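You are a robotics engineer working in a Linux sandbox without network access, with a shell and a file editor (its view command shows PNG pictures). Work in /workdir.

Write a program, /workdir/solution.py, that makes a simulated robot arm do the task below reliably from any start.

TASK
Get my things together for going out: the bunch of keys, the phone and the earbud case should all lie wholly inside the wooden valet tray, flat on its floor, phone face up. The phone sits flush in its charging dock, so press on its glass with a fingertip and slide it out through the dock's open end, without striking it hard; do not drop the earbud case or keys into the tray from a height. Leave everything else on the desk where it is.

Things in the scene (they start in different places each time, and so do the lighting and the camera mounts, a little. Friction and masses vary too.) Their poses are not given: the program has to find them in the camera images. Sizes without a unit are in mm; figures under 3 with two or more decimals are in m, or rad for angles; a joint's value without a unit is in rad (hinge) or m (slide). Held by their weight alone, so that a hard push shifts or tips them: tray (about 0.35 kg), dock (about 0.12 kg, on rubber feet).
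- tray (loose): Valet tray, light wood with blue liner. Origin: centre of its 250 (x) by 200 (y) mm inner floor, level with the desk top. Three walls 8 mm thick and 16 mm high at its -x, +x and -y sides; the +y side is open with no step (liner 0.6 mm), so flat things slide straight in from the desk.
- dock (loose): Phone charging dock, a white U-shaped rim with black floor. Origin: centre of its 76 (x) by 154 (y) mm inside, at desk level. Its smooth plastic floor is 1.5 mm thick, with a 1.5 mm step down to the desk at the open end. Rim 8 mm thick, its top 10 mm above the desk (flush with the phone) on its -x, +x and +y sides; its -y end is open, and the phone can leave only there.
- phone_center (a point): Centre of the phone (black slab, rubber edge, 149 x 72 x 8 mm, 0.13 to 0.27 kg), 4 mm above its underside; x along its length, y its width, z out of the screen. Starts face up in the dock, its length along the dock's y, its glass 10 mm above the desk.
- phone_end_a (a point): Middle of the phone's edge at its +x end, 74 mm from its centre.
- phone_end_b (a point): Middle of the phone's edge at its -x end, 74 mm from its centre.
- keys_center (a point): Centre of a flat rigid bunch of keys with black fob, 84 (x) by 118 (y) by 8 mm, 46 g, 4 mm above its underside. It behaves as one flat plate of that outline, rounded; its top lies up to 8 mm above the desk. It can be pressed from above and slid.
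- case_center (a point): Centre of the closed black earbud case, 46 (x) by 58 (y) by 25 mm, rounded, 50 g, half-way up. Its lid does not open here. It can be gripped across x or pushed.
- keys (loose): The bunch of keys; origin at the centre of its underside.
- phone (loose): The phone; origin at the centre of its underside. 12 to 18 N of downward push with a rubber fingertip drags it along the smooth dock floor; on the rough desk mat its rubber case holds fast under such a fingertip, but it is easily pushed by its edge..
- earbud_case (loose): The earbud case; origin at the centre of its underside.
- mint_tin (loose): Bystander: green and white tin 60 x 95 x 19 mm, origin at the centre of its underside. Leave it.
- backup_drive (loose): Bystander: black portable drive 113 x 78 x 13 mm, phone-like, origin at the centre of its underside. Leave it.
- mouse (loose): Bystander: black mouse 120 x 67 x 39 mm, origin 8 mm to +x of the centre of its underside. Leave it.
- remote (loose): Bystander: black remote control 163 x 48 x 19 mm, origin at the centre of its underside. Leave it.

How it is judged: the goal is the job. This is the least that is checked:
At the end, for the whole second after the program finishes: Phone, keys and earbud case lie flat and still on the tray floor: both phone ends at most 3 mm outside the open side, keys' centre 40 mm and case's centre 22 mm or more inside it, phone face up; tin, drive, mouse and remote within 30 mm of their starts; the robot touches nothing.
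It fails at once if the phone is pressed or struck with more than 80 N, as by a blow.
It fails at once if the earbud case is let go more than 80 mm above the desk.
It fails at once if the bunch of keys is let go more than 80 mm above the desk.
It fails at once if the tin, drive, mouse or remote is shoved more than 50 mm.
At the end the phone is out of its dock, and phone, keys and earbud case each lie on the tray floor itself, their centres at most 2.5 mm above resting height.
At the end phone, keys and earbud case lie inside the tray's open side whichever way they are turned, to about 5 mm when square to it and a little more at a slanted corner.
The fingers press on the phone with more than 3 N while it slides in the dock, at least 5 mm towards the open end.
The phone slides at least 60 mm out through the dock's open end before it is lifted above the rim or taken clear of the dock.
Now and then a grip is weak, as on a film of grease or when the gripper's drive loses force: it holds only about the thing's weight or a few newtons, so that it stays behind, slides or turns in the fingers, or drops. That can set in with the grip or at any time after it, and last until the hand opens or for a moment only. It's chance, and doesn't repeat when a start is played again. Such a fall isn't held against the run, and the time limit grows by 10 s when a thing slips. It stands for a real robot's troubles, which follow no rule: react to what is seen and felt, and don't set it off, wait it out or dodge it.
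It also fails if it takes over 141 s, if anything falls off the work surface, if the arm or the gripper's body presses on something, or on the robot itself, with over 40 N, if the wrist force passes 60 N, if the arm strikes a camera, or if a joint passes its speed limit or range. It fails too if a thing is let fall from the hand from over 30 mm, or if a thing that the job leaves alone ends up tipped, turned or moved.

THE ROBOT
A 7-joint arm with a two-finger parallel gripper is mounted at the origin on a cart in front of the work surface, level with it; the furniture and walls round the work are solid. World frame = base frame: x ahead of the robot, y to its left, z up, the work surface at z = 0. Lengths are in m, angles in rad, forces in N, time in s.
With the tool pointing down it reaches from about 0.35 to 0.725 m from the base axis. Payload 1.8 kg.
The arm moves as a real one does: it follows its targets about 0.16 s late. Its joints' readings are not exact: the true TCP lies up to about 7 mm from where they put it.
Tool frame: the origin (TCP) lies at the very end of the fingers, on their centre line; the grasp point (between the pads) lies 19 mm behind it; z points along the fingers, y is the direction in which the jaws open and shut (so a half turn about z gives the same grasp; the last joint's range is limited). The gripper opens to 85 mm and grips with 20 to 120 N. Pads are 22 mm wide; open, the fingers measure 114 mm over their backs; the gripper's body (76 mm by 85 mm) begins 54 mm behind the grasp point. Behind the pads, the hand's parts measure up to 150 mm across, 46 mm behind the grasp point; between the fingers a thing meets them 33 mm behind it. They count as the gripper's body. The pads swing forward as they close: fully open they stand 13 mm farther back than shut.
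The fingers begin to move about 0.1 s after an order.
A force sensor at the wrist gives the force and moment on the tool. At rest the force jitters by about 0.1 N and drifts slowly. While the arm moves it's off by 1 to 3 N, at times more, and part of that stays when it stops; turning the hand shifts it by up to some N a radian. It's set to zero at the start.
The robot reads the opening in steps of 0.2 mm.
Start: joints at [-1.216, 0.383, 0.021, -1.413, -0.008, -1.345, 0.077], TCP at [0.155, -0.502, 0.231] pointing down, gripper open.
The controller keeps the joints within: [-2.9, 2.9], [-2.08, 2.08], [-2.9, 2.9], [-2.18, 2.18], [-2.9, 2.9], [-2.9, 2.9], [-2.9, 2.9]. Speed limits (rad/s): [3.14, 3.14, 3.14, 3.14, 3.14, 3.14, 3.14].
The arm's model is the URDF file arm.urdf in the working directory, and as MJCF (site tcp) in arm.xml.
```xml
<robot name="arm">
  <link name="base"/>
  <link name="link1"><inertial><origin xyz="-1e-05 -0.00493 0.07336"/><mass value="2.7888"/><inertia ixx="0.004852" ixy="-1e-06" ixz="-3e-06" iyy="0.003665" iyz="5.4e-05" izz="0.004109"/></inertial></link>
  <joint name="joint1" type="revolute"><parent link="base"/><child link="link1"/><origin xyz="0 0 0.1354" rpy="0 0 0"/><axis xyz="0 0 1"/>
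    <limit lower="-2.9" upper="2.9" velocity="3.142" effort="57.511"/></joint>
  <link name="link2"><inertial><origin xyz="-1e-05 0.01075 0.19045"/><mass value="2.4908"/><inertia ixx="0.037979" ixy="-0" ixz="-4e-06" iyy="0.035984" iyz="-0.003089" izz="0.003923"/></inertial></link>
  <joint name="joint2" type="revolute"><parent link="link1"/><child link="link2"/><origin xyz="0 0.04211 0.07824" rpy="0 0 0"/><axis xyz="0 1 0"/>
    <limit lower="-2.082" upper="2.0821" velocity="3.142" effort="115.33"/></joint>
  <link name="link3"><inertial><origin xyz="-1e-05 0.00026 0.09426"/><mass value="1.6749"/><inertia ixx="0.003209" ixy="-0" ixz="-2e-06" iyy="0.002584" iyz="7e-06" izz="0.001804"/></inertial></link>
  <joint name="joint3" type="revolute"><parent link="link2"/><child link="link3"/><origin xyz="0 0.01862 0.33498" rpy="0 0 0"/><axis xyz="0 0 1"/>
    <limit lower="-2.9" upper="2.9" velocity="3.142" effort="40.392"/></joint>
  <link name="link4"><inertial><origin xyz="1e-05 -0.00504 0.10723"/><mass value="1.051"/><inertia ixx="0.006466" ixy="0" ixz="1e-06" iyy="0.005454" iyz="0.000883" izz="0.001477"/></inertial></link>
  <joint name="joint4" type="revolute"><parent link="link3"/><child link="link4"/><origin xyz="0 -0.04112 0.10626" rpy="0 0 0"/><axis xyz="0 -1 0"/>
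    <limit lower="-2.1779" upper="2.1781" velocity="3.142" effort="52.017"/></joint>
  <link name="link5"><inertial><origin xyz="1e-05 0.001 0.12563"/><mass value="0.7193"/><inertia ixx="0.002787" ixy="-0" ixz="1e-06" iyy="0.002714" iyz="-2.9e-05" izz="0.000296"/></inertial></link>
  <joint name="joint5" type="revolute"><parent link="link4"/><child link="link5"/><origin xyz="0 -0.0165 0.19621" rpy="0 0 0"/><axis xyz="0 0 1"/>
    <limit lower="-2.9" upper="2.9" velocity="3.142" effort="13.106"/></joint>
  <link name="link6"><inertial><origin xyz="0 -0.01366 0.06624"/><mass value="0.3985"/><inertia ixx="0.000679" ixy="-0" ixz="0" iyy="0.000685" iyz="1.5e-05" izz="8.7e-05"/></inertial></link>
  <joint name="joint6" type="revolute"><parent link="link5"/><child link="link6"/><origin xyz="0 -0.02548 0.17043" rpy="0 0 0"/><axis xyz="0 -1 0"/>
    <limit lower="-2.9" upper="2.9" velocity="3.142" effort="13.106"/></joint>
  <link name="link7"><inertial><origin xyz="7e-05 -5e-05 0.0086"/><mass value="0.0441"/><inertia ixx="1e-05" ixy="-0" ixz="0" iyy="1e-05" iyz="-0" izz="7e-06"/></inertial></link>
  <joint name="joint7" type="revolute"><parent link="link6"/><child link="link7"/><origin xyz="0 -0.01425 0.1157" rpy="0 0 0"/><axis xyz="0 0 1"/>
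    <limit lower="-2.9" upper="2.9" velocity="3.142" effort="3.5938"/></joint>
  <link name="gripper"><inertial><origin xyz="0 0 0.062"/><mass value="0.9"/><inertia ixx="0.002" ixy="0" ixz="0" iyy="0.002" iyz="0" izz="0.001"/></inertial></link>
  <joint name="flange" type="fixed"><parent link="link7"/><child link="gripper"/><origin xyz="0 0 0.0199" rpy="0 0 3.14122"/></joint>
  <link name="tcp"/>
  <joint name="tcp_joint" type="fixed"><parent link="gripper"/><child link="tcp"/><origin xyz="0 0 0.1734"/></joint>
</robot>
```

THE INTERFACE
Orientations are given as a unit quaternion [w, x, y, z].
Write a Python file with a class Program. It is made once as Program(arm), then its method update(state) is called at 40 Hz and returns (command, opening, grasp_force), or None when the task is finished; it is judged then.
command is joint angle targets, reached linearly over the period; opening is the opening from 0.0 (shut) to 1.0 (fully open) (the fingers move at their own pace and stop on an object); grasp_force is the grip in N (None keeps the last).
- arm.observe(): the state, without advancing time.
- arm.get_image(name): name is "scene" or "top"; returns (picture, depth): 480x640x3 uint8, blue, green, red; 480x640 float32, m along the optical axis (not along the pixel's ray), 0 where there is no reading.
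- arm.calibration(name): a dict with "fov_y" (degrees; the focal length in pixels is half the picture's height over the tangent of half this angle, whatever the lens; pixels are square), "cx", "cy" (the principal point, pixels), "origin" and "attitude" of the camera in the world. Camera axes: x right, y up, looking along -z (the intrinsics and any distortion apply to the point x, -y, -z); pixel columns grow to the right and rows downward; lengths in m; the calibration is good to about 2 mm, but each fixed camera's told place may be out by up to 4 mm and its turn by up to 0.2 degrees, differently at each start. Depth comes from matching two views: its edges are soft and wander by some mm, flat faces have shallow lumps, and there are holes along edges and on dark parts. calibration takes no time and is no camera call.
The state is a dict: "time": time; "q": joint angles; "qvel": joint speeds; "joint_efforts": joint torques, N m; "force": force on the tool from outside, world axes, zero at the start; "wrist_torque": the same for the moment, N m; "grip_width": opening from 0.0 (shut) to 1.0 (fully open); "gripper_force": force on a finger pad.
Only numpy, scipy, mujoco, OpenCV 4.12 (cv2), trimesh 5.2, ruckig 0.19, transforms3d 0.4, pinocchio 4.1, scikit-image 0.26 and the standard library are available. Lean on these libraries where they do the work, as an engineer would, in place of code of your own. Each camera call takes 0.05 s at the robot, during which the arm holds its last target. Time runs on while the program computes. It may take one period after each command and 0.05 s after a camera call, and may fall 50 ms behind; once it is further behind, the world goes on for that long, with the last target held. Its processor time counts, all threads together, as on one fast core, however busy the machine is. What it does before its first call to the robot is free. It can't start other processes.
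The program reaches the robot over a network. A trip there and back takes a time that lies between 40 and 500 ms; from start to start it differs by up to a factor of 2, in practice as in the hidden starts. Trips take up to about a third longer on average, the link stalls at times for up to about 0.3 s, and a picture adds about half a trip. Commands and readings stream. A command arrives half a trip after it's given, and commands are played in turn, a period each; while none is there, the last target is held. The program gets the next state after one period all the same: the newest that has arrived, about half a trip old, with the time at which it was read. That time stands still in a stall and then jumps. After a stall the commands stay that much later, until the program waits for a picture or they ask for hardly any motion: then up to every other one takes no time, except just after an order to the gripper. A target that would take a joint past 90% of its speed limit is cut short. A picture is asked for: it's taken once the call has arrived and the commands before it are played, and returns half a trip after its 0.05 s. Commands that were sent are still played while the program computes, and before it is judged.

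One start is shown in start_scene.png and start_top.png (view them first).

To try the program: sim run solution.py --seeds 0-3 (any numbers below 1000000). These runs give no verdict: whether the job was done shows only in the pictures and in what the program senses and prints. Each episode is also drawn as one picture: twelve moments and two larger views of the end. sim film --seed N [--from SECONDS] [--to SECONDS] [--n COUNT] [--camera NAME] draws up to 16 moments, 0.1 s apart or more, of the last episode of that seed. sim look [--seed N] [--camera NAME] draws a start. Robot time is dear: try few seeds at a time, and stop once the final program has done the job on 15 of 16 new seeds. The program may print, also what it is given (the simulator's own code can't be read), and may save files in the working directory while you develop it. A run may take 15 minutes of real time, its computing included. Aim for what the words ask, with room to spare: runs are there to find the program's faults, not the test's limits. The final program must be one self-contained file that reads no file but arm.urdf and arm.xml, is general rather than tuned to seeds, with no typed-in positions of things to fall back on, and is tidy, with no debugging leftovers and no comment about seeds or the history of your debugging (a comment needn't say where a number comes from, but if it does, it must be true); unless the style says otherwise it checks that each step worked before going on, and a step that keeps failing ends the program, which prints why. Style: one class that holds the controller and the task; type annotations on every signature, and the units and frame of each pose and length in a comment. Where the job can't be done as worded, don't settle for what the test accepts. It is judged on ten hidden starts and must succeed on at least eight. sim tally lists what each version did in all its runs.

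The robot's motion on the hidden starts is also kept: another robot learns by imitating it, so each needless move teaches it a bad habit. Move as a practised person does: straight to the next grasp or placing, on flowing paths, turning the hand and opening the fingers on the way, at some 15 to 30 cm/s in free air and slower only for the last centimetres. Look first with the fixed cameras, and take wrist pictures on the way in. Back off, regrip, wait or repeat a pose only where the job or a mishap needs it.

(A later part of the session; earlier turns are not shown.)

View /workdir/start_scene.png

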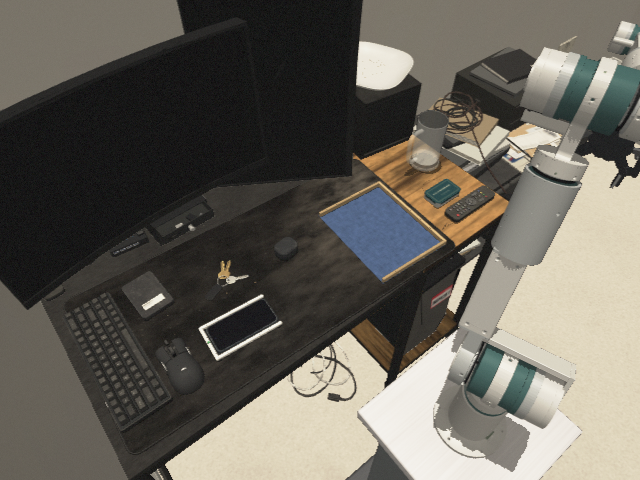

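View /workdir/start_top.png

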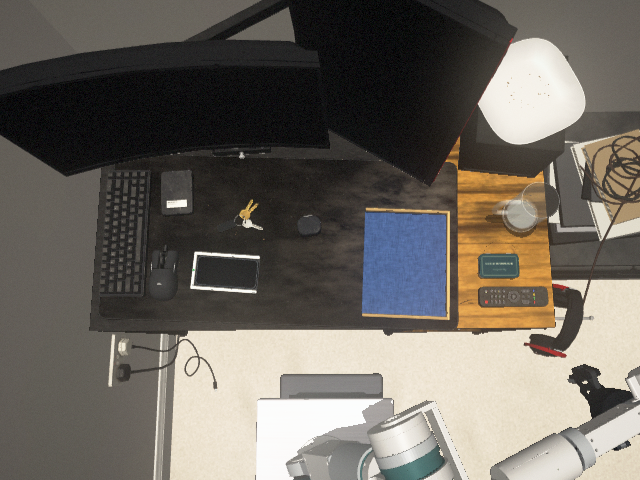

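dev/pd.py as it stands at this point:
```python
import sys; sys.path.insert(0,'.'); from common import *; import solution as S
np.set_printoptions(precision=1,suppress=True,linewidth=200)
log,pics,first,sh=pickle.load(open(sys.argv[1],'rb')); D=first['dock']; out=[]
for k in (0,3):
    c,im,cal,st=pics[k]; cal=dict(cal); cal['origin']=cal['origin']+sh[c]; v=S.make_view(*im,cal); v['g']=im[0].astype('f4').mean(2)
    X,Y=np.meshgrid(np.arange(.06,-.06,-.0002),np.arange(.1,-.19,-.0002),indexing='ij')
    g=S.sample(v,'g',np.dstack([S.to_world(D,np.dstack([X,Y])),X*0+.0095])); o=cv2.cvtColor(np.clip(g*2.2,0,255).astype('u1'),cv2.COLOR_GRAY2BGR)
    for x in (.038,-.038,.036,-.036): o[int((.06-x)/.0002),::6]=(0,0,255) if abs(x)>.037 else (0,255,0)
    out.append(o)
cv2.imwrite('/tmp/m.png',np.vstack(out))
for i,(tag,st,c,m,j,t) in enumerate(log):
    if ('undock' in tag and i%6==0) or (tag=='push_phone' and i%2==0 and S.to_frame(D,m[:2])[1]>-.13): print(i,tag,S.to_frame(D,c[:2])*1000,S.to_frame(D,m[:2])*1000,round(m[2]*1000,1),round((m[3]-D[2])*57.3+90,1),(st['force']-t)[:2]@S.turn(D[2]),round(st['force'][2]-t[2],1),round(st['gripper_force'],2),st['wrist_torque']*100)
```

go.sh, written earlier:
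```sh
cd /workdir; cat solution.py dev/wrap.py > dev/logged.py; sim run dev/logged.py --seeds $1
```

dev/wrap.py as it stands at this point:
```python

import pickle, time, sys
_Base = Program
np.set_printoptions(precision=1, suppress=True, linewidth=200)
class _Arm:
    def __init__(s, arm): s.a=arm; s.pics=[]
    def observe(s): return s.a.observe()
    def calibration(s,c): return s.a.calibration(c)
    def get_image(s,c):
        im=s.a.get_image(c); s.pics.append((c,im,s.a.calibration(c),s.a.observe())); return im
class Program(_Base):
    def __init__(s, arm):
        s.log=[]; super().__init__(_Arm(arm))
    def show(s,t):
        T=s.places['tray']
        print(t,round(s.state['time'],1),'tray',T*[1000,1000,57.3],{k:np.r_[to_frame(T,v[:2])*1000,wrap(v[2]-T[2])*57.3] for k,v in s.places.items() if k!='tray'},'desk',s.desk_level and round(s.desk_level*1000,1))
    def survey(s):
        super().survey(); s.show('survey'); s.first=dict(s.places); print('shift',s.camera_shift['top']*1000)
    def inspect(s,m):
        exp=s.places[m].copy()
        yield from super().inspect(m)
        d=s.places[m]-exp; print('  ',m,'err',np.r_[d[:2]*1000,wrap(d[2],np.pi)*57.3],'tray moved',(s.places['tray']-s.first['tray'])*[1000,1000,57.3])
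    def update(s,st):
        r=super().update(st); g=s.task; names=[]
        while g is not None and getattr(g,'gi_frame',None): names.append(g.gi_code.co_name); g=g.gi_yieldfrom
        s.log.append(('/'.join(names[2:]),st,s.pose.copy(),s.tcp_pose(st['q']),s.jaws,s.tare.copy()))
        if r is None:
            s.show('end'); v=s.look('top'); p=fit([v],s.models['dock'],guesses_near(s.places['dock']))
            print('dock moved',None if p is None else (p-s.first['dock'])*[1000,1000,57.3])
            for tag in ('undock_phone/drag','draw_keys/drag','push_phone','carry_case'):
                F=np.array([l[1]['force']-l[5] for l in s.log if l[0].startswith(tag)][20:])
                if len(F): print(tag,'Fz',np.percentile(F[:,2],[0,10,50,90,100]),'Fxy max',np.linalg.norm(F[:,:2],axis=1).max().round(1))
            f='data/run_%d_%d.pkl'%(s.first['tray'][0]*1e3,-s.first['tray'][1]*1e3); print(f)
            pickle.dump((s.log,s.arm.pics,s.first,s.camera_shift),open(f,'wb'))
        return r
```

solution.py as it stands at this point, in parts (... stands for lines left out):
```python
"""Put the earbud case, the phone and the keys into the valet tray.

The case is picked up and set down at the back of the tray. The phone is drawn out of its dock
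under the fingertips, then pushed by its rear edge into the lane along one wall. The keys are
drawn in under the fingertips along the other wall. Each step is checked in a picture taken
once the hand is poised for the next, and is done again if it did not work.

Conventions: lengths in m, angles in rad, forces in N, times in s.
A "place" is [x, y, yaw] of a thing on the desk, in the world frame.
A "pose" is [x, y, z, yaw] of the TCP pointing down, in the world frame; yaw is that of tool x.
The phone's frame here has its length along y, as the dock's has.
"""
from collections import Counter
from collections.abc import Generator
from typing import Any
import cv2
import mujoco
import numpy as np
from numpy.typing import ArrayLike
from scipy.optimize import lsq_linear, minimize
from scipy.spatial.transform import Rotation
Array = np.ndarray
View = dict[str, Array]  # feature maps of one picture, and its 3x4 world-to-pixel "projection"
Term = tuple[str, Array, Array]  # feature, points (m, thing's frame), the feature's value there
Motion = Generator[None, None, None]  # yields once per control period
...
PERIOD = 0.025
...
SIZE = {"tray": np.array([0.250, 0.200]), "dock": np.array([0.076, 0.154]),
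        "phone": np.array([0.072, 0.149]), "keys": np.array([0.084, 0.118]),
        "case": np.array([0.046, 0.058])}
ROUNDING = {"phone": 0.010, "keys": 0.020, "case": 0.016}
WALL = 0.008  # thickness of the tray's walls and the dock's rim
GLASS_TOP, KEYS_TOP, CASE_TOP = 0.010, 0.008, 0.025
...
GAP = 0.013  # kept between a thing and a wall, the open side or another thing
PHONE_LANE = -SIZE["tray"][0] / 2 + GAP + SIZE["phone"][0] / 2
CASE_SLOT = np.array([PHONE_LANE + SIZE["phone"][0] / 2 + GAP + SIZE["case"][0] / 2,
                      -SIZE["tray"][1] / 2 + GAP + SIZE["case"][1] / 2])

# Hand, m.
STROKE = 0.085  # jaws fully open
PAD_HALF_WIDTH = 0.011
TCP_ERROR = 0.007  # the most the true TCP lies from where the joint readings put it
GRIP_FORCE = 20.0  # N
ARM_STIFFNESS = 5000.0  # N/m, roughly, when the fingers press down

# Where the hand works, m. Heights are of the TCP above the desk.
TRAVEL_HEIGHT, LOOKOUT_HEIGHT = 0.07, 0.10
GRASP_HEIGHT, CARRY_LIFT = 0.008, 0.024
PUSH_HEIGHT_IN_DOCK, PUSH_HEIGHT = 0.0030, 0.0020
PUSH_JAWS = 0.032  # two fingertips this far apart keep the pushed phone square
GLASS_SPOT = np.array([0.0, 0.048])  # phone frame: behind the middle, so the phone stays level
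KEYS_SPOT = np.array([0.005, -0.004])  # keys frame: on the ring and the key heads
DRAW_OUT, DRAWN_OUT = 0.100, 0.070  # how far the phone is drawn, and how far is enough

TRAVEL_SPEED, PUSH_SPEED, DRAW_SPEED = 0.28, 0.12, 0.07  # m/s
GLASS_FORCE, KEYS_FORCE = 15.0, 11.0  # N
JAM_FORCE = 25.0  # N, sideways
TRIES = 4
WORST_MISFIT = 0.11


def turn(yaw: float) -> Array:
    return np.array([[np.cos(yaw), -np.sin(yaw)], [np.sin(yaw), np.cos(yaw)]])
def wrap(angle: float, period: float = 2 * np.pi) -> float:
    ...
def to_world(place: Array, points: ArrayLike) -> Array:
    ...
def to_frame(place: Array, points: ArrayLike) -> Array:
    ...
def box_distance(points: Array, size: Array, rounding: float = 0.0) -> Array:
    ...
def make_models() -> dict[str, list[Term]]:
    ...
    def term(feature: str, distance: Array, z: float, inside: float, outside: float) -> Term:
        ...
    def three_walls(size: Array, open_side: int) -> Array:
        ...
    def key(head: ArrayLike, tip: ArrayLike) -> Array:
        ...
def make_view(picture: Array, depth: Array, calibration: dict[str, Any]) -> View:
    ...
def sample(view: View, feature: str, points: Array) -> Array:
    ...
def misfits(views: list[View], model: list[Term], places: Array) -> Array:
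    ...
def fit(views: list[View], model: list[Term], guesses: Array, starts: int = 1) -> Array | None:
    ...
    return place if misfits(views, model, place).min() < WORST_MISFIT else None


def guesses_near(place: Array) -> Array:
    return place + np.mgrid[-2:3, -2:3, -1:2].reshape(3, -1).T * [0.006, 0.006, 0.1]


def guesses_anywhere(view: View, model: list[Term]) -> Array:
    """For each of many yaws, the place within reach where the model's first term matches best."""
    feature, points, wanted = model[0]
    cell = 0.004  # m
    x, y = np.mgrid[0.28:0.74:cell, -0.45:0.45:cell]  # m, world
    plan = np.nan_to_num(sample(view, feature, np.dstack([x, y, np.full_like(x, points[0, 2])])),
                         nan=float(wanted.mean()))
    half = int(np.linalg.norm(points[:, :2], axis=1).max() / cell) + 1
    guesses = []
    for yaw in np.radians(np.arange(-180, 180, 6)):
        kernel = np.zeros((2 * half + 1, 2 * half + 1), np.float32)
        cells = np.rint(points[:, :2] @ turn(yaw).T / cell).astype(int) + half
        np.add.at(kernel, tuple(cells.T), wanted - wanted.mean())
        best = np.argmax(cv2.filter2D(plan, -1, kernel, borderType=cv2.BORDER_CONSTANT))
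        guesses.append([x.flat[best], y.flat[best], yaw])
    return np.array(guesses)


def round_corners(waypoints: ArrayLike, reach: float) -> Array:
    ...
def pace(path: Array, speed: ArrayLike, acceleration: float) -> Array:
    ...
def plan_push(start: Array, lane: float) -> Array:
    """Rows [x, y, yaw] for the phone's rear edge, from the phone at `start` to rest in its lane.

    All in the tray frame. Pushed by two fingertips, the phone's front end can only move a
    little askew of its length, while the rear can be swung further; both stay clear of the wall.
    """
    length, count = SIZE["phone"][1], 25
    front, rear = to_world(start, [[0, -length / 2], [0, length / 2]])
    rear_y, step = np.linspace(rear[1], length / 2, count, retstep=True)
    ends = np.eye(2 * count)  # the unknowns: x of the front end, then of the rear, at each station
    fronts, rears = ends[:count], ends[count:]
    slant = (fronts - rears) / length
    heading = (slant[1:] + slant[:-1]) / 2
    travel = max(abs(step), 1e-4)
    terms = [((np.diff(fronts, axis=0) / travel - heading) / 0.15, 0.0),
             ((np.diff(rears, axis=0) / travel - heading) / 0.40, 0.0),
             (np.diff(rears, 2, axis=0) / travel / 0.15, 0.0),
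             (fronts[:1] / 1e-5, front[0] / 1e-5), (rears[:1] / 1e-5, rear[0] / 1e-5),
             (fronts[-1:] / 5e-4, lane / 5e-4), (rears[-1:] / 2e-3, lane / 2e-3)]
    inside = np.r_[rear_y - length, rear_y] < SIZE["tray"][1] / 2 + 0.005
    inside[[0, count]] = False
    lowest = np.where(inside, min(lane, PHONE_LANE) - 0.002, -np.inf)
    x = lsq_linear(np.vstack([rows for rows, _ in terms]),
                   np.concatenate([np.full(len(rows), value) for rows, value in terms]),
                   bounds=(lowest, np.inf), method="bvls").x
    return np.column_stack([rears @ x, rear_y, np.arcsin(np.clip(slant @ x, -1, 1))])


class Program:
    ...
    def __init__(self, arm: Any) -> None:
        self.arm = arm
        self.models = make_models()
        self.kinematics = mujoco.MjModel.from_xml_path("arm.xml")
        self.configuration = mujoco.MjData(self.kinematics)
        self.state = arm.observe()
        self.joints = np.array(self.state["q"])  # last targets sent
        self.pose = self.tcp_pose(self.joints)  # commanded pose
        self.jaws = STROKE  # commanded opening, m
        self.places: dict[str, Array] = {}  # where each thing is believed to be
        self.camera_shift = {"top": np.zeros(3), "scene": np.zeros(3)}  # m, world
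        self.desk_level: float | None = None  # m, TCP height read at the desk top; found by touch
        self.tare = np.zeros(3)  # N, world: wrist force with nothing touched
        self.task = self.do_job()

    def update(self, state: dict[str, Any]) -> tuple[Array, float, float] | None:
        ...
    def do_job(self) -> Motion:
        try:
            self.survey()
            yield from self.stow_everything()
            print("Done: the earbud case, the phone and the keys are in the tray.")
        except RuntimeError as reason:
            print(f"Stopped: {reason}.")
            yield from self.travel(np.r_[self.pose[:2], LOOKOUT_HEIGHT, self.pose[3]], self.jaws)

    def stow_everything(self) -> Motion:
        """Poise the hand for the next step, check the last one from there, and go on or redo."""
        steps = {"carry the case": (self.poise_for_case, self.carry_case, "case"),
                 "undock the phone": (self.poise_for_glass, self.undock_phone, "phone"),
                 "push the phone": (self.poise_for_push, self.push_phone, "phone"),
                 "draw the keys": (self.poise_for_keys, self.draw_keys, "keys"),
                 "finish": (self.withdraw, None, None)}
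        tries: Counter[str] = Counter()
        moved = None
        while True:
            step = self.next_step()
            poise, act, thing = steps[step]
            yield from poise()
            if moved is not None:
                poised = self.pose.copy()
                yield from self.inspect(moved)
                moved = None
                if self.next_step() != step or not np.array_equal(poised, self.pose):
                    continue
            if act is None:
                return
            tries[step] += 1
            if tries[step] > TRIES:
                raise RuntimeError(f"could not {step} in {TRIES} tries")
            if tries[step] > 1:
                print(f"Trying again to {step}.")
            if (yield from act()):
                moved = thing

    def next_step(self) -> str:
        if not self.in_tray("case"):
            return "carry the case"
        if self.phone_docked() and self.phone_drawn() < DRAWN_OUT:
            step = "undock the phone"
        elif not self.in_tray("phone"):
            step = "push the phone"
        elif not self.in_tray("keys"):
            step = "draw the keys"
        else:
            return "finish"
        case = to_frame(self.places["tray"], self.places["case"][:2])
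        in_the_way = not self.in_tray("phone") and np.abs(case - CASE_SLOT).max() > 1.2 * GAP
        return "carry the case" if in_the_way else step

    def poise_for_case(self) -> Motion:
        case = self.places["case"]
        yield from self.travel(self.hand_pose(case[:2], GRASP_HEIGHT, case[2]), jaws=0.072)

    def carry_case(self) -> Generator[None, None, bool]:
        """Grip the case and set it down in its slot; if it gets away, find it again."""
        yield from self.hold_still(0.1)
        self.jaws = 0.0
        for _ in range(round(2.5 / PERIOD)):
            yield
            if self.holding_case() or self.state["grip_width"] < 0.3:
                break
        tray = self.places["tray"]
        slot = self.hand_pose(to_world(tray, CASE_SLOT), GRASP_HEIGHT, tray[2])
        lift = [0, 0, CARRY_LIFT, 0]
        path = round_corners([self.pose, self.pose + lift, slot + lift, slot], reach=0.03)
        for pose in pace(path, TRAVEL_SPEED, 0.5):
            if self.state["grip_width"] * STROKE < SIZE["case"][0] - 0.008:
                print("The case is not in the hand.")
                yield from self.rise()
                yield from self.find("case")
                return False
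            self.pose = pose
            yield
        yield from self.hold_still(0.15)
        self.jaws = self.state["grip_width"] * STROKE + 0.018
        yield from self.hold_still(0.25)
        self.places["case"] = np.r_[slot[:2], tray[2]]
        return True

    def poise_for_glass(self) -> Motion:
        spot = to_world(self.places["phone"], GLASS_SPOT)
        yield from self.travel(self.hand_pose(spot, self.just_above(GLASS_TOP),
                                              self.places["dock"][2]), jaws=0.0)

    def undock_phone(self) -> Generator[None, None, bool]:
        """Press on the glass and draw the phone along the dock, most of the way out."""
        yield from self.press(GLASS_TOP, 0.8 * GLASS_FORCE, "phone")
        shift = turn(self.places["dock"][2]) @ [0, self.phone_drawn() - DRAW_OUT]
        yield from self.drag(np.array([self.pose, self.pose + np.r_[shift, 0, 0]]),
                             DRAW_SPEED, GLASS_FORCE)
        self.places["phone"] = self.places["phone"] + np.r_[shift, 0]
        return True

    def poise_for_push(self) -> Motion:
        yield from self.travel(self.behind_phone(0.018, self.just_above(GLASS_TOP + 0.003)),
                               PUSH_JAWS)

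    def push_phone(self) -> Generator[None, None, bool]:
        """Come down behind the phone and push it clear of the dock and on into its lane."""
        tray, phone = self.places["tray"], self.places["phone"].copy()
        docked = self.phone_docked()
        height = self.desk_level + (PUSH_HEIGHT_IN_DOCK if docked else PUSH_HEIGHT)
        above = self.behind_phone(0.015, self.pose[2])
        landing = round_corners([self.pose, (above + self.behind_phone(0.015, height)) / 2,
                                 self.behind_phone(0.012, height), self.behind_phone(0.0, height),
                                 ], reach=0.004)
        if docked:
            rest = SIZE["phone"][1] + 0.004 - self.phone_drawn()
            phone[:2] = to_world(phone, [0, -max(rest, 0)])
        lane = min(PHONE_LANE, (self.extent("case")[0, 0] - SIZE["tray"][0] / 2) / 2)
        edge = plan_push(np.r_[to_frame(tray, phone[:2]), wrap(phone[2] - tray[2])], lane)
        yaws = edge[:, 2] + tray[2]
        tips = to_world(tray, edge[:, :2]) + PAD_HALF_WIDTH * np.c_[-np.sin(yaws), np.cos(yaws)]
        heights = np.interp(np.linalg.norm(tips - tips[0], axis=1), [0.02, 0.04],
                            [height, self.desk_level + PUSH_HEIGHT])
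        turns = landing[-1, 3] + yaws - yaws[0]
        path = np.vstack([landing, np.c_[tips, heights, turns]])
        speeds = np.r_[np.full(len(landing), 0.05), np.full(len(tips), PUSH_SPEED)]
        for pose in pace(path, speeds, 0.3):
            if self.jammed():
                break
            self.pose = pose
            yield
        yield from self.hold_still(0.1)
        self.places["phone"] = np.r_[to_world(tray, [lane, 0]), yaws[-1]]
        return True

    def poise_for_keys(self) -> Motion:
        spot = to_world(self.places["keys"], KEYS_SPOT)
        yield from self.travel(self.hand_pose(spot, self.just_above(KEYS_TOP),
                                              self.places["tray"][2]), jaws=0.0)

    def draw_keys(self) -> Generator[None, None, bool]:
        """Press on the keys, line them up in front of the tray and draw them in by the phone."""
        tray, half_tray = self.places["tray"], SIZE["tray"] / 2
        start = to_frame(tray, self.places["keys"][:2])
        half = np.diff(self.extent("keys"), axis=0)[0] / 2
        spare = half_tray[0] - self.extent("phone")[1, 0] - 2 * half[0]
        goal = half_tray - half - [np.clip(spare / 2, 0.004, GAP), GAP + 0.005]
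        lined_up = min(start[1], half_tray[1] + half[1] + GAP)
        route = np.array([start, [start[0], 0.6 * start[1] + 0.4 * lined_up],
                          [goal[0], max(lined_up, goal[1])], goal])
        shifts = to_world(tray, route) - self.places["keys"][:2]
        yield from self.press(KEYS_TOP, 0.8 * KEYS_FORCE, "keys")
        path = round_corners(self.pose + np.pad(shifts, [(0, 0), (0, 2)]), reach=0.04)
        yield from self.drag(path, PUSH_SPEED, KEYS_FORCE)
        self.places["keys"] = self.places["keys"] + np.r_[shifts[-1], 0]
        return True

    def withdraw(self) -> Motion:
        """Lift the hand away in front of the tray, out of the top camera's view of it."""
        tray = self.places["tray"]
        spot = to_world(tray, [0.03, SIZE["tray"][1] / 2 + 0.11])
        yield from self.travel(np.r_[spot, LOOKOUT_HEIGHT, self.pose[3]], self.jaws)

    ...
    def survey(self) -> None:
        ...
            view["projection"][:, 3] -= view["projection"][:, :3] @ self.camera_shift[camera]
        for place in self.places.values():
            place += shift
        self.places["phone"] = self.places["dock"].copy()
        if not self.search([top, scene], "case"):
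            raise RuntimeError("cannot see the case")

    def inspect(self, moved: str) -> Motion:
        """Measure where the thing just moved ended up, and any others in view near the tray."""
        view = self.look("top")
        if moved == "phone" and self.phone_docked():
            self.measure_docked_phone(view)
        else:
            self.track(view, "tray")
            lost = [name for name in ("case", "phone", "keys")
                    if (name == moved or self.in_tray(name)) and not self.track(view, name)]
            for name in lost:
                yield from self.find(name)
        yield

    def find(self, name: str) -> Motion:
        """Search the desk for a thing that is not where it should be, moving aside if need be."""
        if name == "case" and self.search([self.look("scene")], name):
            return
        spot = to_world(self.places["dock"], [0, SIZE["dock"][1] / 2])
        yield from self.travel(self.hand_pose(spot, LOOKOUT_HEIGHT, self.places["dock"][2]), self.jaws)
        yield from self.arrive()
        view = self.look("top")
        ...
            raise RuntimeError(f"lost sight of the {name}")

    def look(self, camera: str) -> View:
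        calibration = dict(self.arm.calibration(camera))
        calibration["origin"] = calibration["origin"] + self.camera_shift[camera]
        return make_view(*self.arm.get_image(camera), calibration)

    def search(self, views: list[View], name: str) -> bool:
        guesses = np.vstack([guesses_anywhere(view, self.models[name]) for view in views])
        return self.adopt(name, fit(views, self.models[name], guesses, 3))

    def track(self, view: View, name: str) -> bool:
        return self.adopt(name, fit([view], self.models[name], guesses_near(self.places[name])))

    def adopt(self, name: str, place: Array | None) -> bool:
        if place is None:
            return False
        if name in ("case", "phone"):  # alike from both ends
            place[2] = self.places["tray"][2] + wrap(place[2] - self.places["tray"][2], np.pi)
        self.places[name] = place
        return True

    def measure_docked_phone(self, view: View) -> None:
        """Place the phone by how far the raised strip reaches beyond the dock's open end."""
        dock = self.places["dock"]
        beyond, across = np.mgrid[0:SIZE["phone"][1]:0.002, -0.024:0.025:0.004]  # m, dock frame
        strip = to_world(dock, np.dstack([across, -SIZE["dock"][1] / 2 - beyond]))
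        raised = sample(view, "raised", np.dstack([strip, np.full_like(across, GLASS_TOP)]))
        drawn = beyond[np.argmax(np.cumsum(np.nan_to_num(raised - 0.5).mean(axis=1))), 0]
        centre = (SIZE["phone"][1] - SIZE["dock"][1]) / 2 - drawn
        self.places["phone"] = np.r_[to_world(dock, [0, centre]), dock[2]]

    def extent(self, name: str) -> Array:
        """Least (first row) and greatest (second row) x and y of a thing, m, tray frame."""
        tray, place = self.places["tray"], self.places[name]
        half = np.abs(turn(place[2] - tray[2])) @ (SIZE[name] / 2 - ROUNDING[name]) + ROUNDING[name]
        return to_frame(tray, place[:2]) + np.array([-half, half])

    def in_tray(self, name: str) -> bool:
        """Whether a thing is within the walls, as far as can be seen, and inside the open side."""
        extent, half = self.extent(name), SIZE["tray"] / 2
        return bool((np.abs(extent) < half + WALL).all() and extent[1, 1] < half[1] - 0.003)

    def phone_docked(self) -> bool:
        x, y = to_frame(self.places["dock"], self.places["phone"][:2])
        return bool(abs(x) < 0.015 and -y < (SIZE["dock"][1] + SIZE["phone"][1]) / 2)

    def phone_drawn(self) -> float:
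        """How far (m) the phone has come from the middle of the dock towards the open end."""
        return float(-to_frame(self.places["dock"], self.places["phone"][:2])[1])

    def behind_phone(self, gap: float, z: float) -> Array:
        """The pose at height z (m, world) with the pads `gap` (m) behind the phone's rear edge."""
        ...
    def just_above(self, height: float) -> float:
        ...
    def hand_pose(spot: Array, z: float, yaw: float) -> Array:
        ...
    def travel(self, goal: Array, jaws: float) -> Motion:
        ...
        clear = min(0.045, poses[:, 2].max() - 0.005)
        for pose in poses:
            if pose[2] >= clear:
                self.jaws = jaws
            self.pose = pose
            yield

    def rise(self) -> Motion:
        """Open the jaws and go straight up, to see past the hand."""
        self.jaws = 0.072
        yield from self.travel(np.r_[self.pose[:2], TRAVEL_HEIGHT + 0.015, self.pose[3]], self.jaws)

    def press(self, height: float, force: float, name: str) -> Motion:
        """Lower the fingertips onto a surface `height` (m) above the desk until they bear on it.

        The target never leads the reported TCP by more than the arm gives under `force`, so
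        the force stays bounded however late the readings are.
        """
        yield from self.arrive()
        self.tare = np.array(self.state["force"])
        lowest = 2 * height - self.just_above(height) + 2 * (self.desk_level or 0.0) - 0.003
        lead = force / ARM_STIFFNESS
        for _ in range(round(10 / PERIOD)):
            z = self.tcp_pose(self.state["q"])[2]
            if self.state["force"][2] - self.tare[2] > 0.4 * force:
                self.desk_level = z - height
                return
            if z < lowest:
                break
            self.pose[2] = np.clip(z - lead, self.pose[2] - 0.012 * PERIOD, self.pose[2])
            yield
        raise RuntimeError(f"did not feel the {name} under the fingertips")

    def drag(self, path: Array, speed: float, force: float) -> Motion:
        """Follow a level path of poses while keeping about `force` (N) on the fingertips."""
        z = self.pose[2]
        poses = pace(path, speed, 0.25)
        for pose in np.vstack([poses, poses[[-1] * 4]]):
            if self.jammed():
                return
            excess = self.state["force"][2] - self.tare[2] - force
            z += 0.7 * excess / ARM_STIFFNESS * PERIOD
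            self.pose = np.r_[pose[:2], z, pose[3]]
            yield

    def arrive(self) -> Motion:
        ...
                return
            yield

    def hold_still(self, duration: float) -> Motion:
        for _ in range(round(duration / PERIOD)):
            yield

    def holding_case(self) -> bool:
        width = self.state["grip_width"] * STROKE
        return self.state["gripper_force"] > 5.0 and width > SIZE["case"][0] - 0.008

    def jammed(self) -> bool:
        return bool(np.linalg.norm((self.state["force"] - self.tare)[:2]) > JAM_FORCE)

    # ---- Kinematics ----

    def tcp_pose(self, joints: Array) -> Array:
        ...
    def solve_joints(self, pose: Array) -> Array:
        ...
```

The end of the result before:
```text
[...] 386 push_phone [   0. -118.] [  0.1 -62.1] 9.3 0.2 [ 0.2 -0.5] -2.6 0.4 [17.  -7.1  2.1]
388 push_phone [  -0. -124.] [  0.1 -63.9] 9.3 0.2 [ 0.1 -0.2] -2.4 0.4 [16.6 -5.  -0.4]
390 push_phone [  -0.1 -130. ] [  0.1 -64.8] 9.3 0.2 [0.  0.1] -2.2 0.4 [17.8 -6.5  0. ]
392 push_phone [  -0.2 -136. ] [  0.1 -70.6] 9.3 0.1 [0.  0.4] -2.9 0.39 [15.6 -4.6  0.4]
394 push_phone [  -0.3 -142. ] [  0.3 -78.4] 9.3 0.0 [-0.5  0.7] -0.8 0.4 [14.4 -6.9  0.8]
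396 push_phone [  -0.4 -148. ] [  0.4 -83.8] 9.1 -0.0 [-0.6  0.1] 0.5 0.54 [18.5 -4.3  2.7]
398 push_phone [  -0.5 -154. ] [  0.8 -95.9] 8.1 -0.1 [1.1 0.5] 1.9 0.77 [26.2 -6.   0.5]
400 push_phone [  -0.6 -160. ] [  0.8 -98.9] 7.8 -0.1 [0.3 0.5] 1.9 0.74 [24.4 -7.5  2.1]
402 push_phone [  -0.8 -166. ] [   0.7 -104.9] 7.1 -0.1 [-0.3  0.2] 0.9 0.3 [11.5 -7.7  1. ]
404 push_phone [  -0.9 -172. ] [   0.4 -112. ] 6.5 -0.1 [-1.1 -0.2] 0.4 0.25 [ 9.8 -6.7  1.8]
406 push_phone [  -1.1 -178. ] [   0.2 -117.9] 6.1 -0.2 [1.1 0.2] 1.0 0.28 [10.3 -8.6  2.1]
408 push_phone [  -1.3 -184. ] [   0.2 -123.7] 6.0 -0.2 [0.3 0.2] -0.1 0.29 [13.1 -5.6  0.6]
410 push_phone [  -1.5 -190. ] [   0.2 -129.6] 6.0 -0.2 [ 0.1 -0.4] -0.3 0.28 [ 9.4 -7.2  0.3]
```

```bash
cd /workdir; cat > dev/exp2_tail.py <<'E'
    def stow_everything(s):
        yield from s.poise_for_glass(); yield from s.hold_still(.3); yield from s.undock_phone()
        yield from s.travel(np.r_[.45,-.2,.08,s.pose[3]],0.); yield from s.arrive()
        v=s.look('top'); exp=s.places['phone']; print('phone found',s.track(v,'phone'), to_frame(s.places['dock'],s.places['phone'][:2])*1000,(s.places['phone'][2]-exp[2])*57.3)
E
mk(){ n=$1; sd=$2; shift; shift; sed "$@" solution.py > /tmp/s.py; cat /tmp/s.py dev/wrap.py dev/exp2_tail.py | sed "s#data/run_%d_%d#data/$n""_%d_%d#" > dev/exp2_$n.py; sim run dev/exp2_$n.py --seeds $sd | grep -E "dock moved|Fz|peaks|data/|rror|found"; }
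mk long 0 -e 's/DRAWN_OUT = 0.100/DRAWN_OUT = 0.172/' -e 's/0.0, 0.048/0.0, 0.055/' -e 's/0.8 \* GLASS_FORCE/0.65 * GLASS_FORCE/'
python dev/pd.py data/long_476_181.pkl | grep undock
```

View /tmp/m.png

```text
  peaks (forces smoothed over 0.04 s; joint_speed as a share of its limit): {'wrist_N': 20.81, 'joint_speed': 0.32}
    phone found True [   4.4 -171. ] 1.153989593428966
    dock moved [0.  0.1 0.1]
    undock_phone/drag Fz [14.7 15.6 16.9 18.9 19.7] Fxy max 8.4
    data/long_476_181.pkl
162 undock_phone/press/arrive [ 0. 55.] [-1.1 57.4] 26.2 -0.0 [1.1 0.1] -1.4 0.0 [ 0.9 -5.1 -0.5]
168 undock_phone/press [ 0. 55.] [-0.7 57. ] 19.2 -0.0 [-0.4 -0.1] -0.2 0.0 [-0.9 -6.  -0.6]
174 undock_phone/press [ 0. 55.] [-0.8 56.9] 18.1 0.0 [-0.   0.1] 0.0 0.0 [ 0.1 -6.9  0.3]
180 undock_phone/press [ 0. 55.] [-0.3 55.7] 17.3 0.0 [-0.2 -0.3] -0.2 0.0 [-1.  -7.3 -1.3]
186 undock_phone/press [ 0. 55.] [-0.1 55.3] 17.0 -0.0 [-0.1  0.1] -0.1 0.0 [ 0.8 -4.8  1.3]
192 undock_phone/press [ 0. 55.] [-0.  55.1] 16.1 -0.0 [-0.2 -0.2] -0.5 0.0 [-0.2 -6.7  0.3]
198 undock_phone/press [ 0. 55.] [-0. 55.] 15.5 -0.0 [-0.2 -0.3] -0.2 0.0 [-0.1 -4.  -0.4]
204 undock_phone/press [ 0. 55.] [ 0. 55.] 15.0 -0.0 [-0.3 -0. ] -0.3 0.0 [-0.3 -6.4  1. ]
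210 undock_phone/press [ 0. 55.] [ 0. 55.] 14.6 -0.0 [-0.2 -0.2] -0.2 0.0 [-0.3 -5.5  1.2]
216 undock_phone/press [ 0. 55.] [ 0. 55.] 13.9 -0.0 [-0.4  0.1] 0.9 0.64 [ 0.7 -2.9  1. ]
222 undock_phone/press [ 0. 55.] [ 0. 55.] 13.9 0.1 [-0.5  0.2] 3.6 1.87 [ 2.4 -2.3  0.3]
228 undock_phone/drag [-0. 53.] [ 0. 55.] 13.8 0.1 [-1.1  0.3] 7.4 3.89 [ 1.1  5.  -0.9]
234 undock_phone/drag [ 0.  45.5] [ 0. 55.] 13.8 0.1 [-1.4  0.1] 9.0 4.69 [-0.9 18.2 -1. ]
240 undock_phone/drag [ 0.  35.1] [ 0. 55.] 13.8 0.1 [-1.8  0. ] 9.2 4.82 [-2.3 20.5 -1. ]
246 undock_phone/drag [-0.  24.6] [ 0.  54.9] 13.7 -0.0 [-2.3  3. ] 18.0 9.16 [47.2 38.5  0.5]
252 undock_phone/drag [ 0.  14.1] [ 0.5 53.9] 13.7 -0.1 [-2.6  6.1] 15.7 8.05 [106.4  22.4  -0.1]
258 undock_phone/drag [-0.   3.6] [ 2.  45.1] 13.7 -0.1 [-0.6  5.7] 15.2 7.88 [99.2  4.7 -4.4]
264 undock_phone/drag [ 0.  -6.9] [ 2.1 35.3] 13.6 -0.1 [-1.2  5.5] 15.7 7.88 [100.9   6.3  -6.4]
270 undock_phone/drag [  0.  -17.4] [ 2.1 24.9] 13.6 -0.2 [-1.9  5.5] 16.0 7.96 [103.2   9.3  -5.3]
276 undock_phone/drag [  0.  -27.9] [ 2. 14.] 13.6 -0.2 [-1.1  5.6] 15.6 8.07 [104.8  14.9  -4.9]
282 undock_phone/drag [  0.  -38.4] [1.9 3.5] 13.5 -0.2 [-2.3  5.3] 16.2 8.2 [108.2  19.3  -5.4]
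288 undock_phone/drag [  0.  -48.9] [ 1.7 -6.1] 13.5 -0.3 [-1.9  6. ] 15.8 8.36 [112.3  25.   -6. ]
294 undock_phone/drag [  0.  -59.4] [  1.5 -16.3] 13.4 -0.3 [-1.5  6.4] 17.4 8.57 [119.   29.2  -3.9]
300 undock_phone/drag [  0.  -69.9] [  1.1 -27.1] 13.4 -0.3 [-3.   5.9] 17.4 8.86 [126.7  37.1  -3.2]
306 undock_phone/drag [  0.  -80.4] [  0.8 -36. ] 13.4 -0.3 [-3.1  6.5] 18.6 9.07 [132.   43.1  -1.6]
312 undock_phone/drag [  0.  -90.9] [  0.6 -45.7] 13.3 -0.2 [-3.   6.9] 18.3 9.34 [138.8  47.8  -0.6]
318 undock_phone/drag [   0.  -101.4] [  0.3 -57.9] 13.2 0.4 [-2.9  7.6] 18.8 9.6 [142.7  50.9   4.9]
324 undock_phone/drag [   0.  -111.4] [  0.4 -64.8] 13.2 0.5 [-3.3  7.3] 19.3 9.52 [138.3  48.6   6.6]
330 undock_phone/drag [   0.  -116.3] [  0.6 -74.7] 13.2 0.5 [-2.2  6.3] 18.8 9.18 [133.8  46.9  10.1]
336 undock_phone/drag [   0. -117.] [  1.3 -88.4] 13.0 0.7 [-3.3  5.5] 15.7 7.38 [89.7 15.8  5.8]
```

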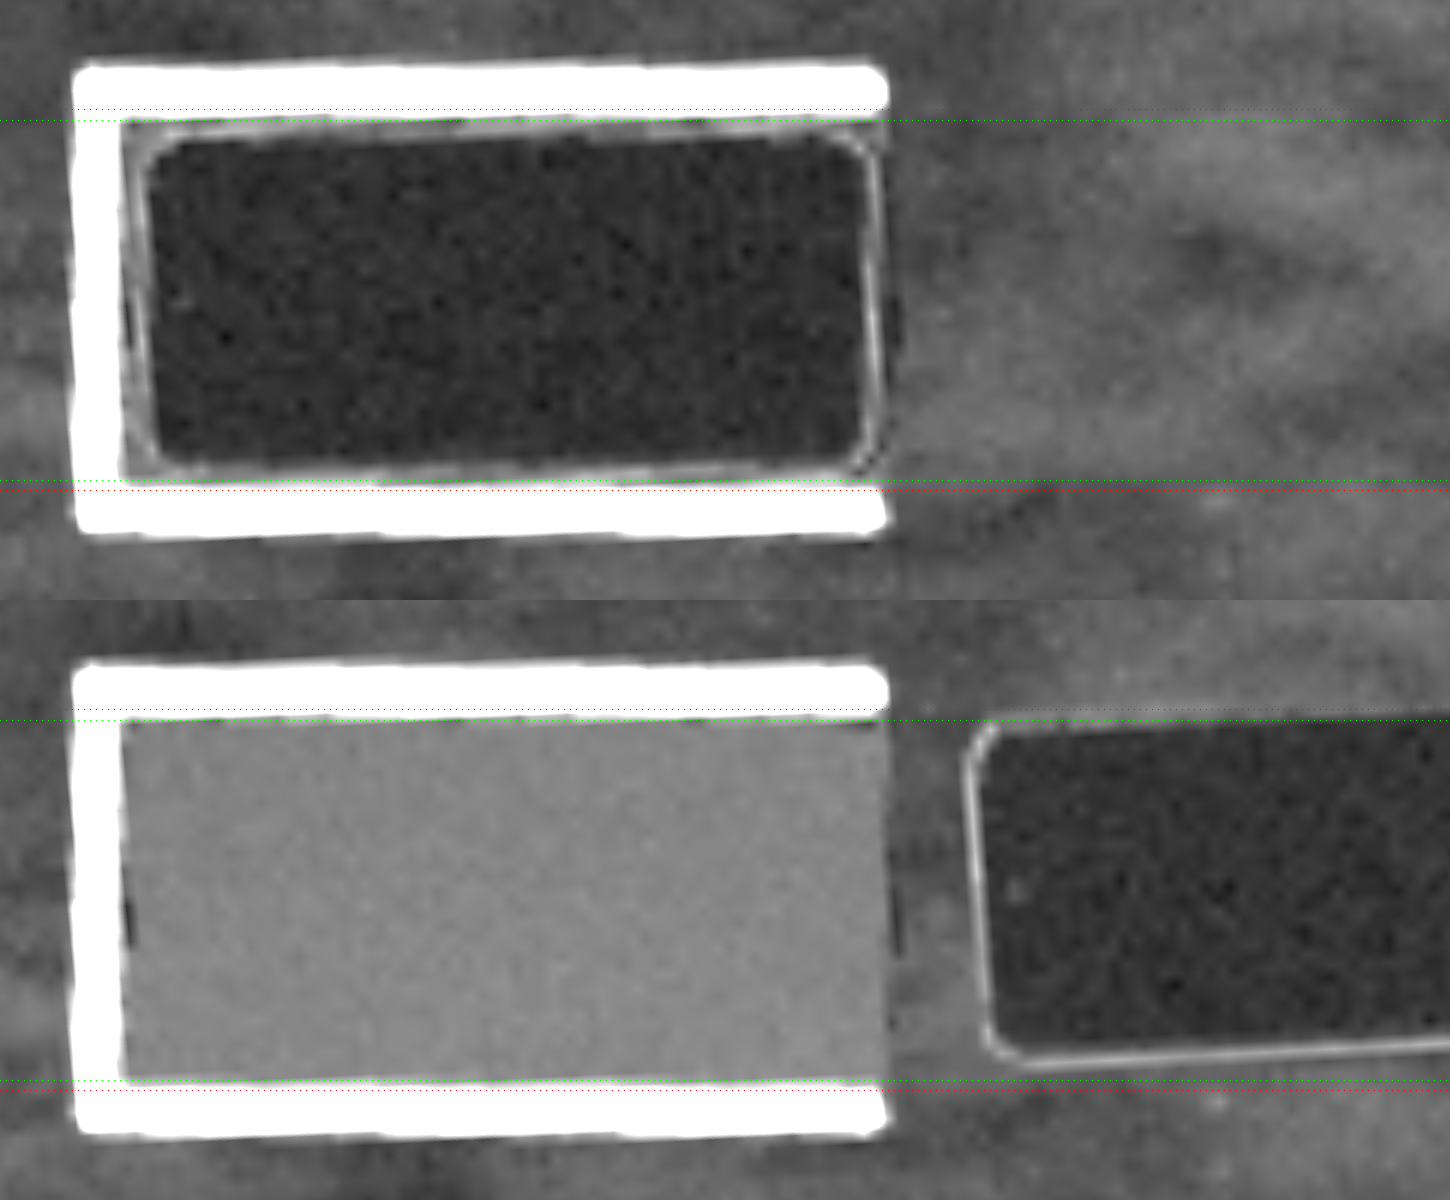

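```bash
cd /workdir; python - <<'E'
s=open('solution.py').read()
def rep(a,b):
    global s
    assert s.count(a)==1,(s.count(a),a); s=s.replace(a,b)
def between(a,b,new):
    global s
    i=s.index(a); j=s.index(b,i); s=s[:i]+new+s[j:]
rep('''The phone is drawn out of its dock
under the fingertips, then pushed by its rear edge into the lane along one wall. The keys are
drawn in under the fingertips along the other wall. Each step is checked in a picture taken
once the hand is poised for the next, and is done again if it did not work.''','''The phone is drawn right out of its
dock under the fingertips, whose pressure also keeps the light dock in place, then pushed by its
rear edge into the lane along one wall. The keys are drawn in under the fingertips along the other
wall. Each step is checked in a picture taken once the hand is poised for the next, and is done
again if it did not work.''')
rep('''ARM_STIFFNESS = 5000.0  # N/m, roughly, when the fingers press down
''','''ARM_STIFFNESS = 5000.0  # N/m, roughly, when the fingers press down
PRESS_LEAD = 0.0032  # the most the target may be below the reported TCP when feeling downwards
''')
rep("PUSH_HEIGHT_IN_DOCK, PUSH_HEIGHT = 0.0030, 0.0020","PUSH_HEIGHT_IN_DOCK, PUSH_HEIGHT = 0.0042, 0.0028")
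rep("PUSH_JAWS = 0.032","PUSH_JAWS = 0.030")
rep("GLASS_SPOT = np.array([0.0, 0.048])  # phone frame: behind the middle, so the phone stays level","GLASS_SPOT = np.array([0.0, 0.053])  # phone frame: near the rear, so the load stays on the dock")
rep("DRAW_OUT, DRAWN_OUT = 0.100, 0.070  # how far the phone is drawn, and how far is enough","""CLEAR_OF_DOCK = (SIZE["dock"][1] + SIZE["phone"][1]) / 2  # phone's travel until it is out
DRAW_OUT = CLEAR_OF_DOCK + 0.013""")
rep("0.28, 0.12, 0.07","0.28, 0.12, 0.08")
rep("GLASS_FORCE, KEYS_FORCE = 15.0, 11.0","GLASS_FORCE, KEYS_FORCE = 14.0, 11.0")
rep('''def guesses_anywhere(view: View, model: list[Term]) -> Array:
    """For each of many yaws, the place within reach where the model's first term matches best."""
''','''def guesses_anywhere(view: View, model: list[Term], span: ArrayLike = (-0.5, 0.5)) -> Array:
    """For each of many yaws, the place within reach where the model's first term matches best.

    `span` bounds the places' y, m, world frame.
    """
''')
rep("np.mgrid[0.28:0.74:cell, -0.45:0.45:cell]","np.mgrid[0.28:0.74:cell, span[0]:span[1]:cell]")
rep("np.where(inside, min(lane, PHONE_LANE) - 0.002, -np.inf)","np.where(inside, lane - GAP / 3, -np.inf)")
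rep('''        self.task = self.do_job()''','''        self.tries: Counter[str] = Counter()
        self.task = self.do_job()''')
rep("        tries: Counter[str] = Counter()\n","")
rep('''            tries[step] += 1
            if tries[step] > TRIES:''','''            self.tries[step] += 1
            if self.tries[step] > TRIES:''')
rep("            if tries[step] > 1:","            if self.tries[step] > 1:")
between("    def next_step","    def poise_for_keys",'''    def next_step(self) -> str:
        if not self.in_tray("case"):
            return "carry the case"
        if self.in_tray("phone"):
            return "finish" if self.in_tray("keys") else "draw the keys"
        case = to_frame(self.places["tray"], self.places["case"][:2])
        if np.abs(case - CASE_SLOT).max() > 1.2 * GAP:
            return "carry the case"
        # A phone that holds fast on the mat part of the way out is pushed from there.
        enough = CLEAR_OF_DOCK - 0.006 if self.tries["undock the phone"] < 2 else CLEAR_OF_DOCK / 2
        return "undock the phone" if self.phone_drawn() < enough else "push the phone"

    def poise_for_case(self) -> Motion:
        case = self.places["case"]
        from_keys = box_distance(to_frame(self.places["keys"], [case[:2]]), SIZE["keys"])[0]
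        z = GRASP_HEIGHT + (KEYS_TOP if from_keys < STROKE / 2 else 0.0)
        yield from self.travel(self.hand_pose(case[:2], z, case[2]), CASE_JAWS)

    def carry_case(self) -> Generator[None, None, bool]:
        """Grip the case and set it down in its slot; if it gets away, find it again."""
        yield from self.hold_still(0.1)
        self.jaws = 0.0
        for _ in range(round(2.0 / PERIOD)):
            yield
            if self.state["gripper_force"] > GRIP_FORCE / 2 or self.jaws_read() < SIZE["case"][0]:
                break
        tray = self.places["tray"]
        slot = self.hand_pose(to_world(tray, CASE_SLOT), self.pose[2], tray[2])
        lift = [0, 0, CARRY_LIFT, 0]
        path = round_corners([self.pose, self.pose + lift, slot + lift, slot], reach=0.03)
        for pose in pace(path, TRAVEL_SPEED, 0.5):
            if self.jaws_read() < SIZE["case"][0] - 0.008:
                print("The case is not in the hand.")
                self.jaws = CASE_JAWS
                yield from self.rise()
                yield from self.find("case")
                return False
            self.pose = pose
            yield
        yield from self.hold_still(0.15)
        self.jaws = min(max(self.jaws_read(), SIZE["case"][0]) + 0.016, STROKE)
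        yield from self.hold_still(0.2)
        self.places["case"] = np.r_[slot[:2], tray[2]]
        return True

    def poise_for_glass(self) -> Motion:
        spot = to_world(self.places["phone"], GLASS_SPOT)
        yield from self.travel(self.hand_pose(spot, self.just_above(GLASS_TOP),
                                              self.places["dock"][2]), jaws=0.0)

    def undock_phone(self) -> Generator[None, None, bool]:
        """Press on the glass and draw the phone along the dock and out of its open end."""
        shift = turn(self.places["dock"][2]) @ [0, self.phone_drawn() - DRAW_OUT]
        if (yield from self.press(GLASS_TOP, GLASS_FORCE)):
            yield from self.drag(np.array([self.pose, self.pose + np.r_[shift, 0, 0]]),
                                 DRAW_SPEED, GLASS_FORCE)
            self.places["phone"] = self.places["phone"] + np.r_[shift, 0]
        return True

    def poise_for_push(self) -> Motion:
        yield from self.travel(self.behind_phone(0.020, self.just_above(GLASS_TOP + 0.003)),
                               PUSH_JAWS)

    def push_phone(self) -> Generator[None, None, bool]:
        """Come down behind the phone and push it by its rear edge into its lane."""
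        tray, dock, phone = self.places["tray"], self.places["dock"], self.places["phone"].copy()
        phone[:2] = to_world(phone, [0, min(self.phone_drawn() - CLEAR_OF_DOCK, 0)])
        lane = min(PHONE_LANE, (self.extent("case")[0, 0] - SIZE["tray"][0] / 2) / 2)
        edge = plan_push(np.r_[to_frame(tray, phone[:2]), wrap(phone[2] - tray[2])], lane)
        yaws = edge[:, 2] + tray[2]
        tips = to_world(tray, edge[:, :2]) + PAD_HALF_WIDTH * np.c_[-np.sin(yaws), np.cos(yaws)]
        past_dock = -to_frame(dock, tips)[:, 1] - SIZE["dock"][1] / 2 - PAD_HALF_WIDTH
        heights = self.desk_level + np.interp(past_dock, [0.005, 0.03],
                                              [PUSH_HEIGHT_IN_DOCK, PUSH_HEIGHT])
        landing = round_corners([self.pose, self.behind_phone(0.014, heights[0]),
                                 self.behind_phone(0.0, heights[0])], reach=0.008)
        path = np.vstack([landing, np.c_[tips, heights, landing[-1, 3] + yaws - yaws[0]]])
        speeds = np.r_[np.full(len(landing), 0.05), np.full(len(tips), PUSH_SPEED)]
        for pose in pace(path, speeds, 0.3):
            if self.jammed():
                break
            self.pose = pose
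            yield
        self.places["phone"] = np.r_[to_world(tray, [lane, 0]), yaws[-1]]
        return True

''')
between('''        yield from self.press(KEYS_TOP''','''    def withdraw''','''        if (yield from self.press(KEYS_TOP, KEYS_FORCE)):
            path = round_corners(self.pose + np.pad(shifts, [(0, 0), (0, 2)]), reach=0.04)
            yield from self.drag(path, PUSH_SPEED, KEYS_FORCE)
            self.places["keys"] = self.places["keys"] + np.r_[shifts[-1], 0]
        return True

''')
rep("PUSH_JAWS = 0.030","CASE_JAWS = 0.072\nPUSH_JAWS = 0.030")
rep('''            print(f"Stopped: {reason}.")
            yield from self.travel(np.r_[self.pose[:2], LOOKOUT_HEIGHT, self.pose[3]], self.jaws)''','''            print(f"Stopped: {reason}.")
            yield from self.rise()''')
between("    def inspect","    def find",'''    def inspect(self, moved: str) -> Motion:
        """Measure where the thing just moved ended up, and check on the rest."""
        view = self.look("top")
        self.track(view, "tray")
        lost = []
        for name in ("case", "phone", "keys"):
            if name == "phone" and self.phone_drawn() < DRAW_OUT + 0.01:
                if name == moved:
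                    self.measure_drawn_phone(view)
            elif not self.track(view, name) and (name == moved or self.in_tray(name)):
                lost.append(name)
        for name in lost:
            yield from self.find(name)
        yield

''')
between("    def search","    def track",'''    def search(self, views: list[View], name: str) -> bool:
        """Look for a thing from the back of the tray to the back of the dock."""
        span = [self.places["tray"][1] - SIZE["tray"][1] / 2,
                self.places["dock"][1] + SIZE["dock"][1] / 2]
        guesses = np.vstack([guesses_anywhere(view, self.models[name], span) for view in views])
        return self.adopt(name, fit(views, self.models[name], guesses, 3))

''')
between("    def measure_docked_phone","    def extent",'''    def measure_drawn_phone(self, view: View) -> None:
        """Place the phone by its front edge on the dock's axis, and by its outline once it is out."""
        dock = self.places["dock"]
        beyond, across = np.mgrid[-0.03:DRAW_OUT + 0.04:0.001, -0.024:0.025:0.004]  # m, dock frame
        strip = to_world(dock, np.dstack([across, -SIZE["dock"][1] / 2 - beyond]))
        raised = sample(view, "raised", np.dstack([strip, np.full_like(across, GLASS_TOP)]))
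        profile = np.nan_to_num(raised - 0.5).mean(axis=1)
        front = beyond[np.argmax(np.cumsum(profile)), 0]
        drawn = max(front + CLEAR_OF_DOCK - SIZE["phone"][1], 0.0)
        self.places["phone"] = np.r_[to_world(dock, [0, -drawn]), dock[2]]
        if drawn > CLEAR_OF_DOCK:
            self.track(view, "phone")

''')
between("    def phone_docked","    def phone_drawn","")
between("    def rise","    def drag",'''    def rise(self) -> Motion:
        """Go straight up, clear of everything on the desk."""
        z = max(self.pose[2], LOOKOUT_HEIGHT)
        yield from self.travel(np.r_[self.pose[:2], z, self.pose[3]], self.jaws)

    def press(self, height: float, force: float) -> Generator[None, None, bool]:
        """Lower the fingertips onto a surface `height` (m) above the desk; False if none is felt.

        The target never leads the reported TCP by much, so the force stays bounded however late
        the readings are. It is left short of `force` (N), as joint friction adds to it in a drag.
        """
        yield from self.arrive()
        self.tare = np.array(self.state["force"])
        lowest = height + (-TCP_ERROR if self.desk_level is None else self.desk_level) - 0.004
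        for _ in range(round(10 / PERIOD)):
            z = self.tcp_pose(self.state["q"])[2]
            if self.state["force"][2] - self.tare[2] > TOUCH_FORCE:
                if self.desk_level is None:
                    self.desk_level = z - height
                self.pose[2] = z - 0.75 * force / ARM_STIFFNESS
                yield
                return True
            if z < lowest:
                break
            self.pose[2] = np.clip(z - PRESS_LEAD, self.pose[2] - 0.012 * PERIOD, self.pose[2])
            yield
        print("Nothing was felt under the fingertips.")
        return False

''')
rep("JAM_FORCE = 25.0","TOUCH_FORCE = 3.0  # N\nJAM_FORCE = 25.0")
rep("z += 0.7 * excess / ARM_STIFFNESS * PERIOD","z += excess / ARM_STIFFNESS * PERIOD")
between("    def holding_case","    def jammed",'''    def jaws_read(self) -> float:
        """The opening that the gripper reports, m."""
        return self.state["grip_width"] * STROKE

''')
open('solution.py','w').write(s)
w=open('dev/wrap.py').read()
w=w.replace("""v=s.look('top'); p=fit([v],s.models['dock'],guesses_near(s.places['dock']))
""","""v=s.look('scene'); p=fit([v],s.models['dock'],guesses_near(s.places['dock'])); p=None if p is None else p-s.dock_bias
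""").replace("super().survey();","super().survey(); c,im,cal,_=s.arm.pics[1]; cal=dict(cal); cal['origin']=cal['origin']+s.camera_shift[c]; s.dock_bias=fit([make_view(*im,cal)],s.models['dock'],guesses_near(s.places['dock']))-s.places['dock'];")
open('dev/wrap.py','w').write(w)
E
bash dev/go.sh 21,34,37 2>&1 | head -5
```

```text
seed 21: ran (31.2 s, 0.9 s of it while the program computed)
  peaks (forces smoothed over 0.04 s; joint_speed as a share of its limit): {'wrist_N': 19.25, 'joint_speed': 0.3}
  printed:
    survey 0.0 tray [ 479.1 -202.1    4.7] {'dock': array([ -0.5, 445.5,  -1.8]), 'keys': array([144.3, 241. ,   6.9]), 'phone': array([ -0.5, 445.5,  -1.8]), 'case': array([131.8, 438.4, -26.8])} desk None
    shift [-0.2 -1.9  0. ]
```

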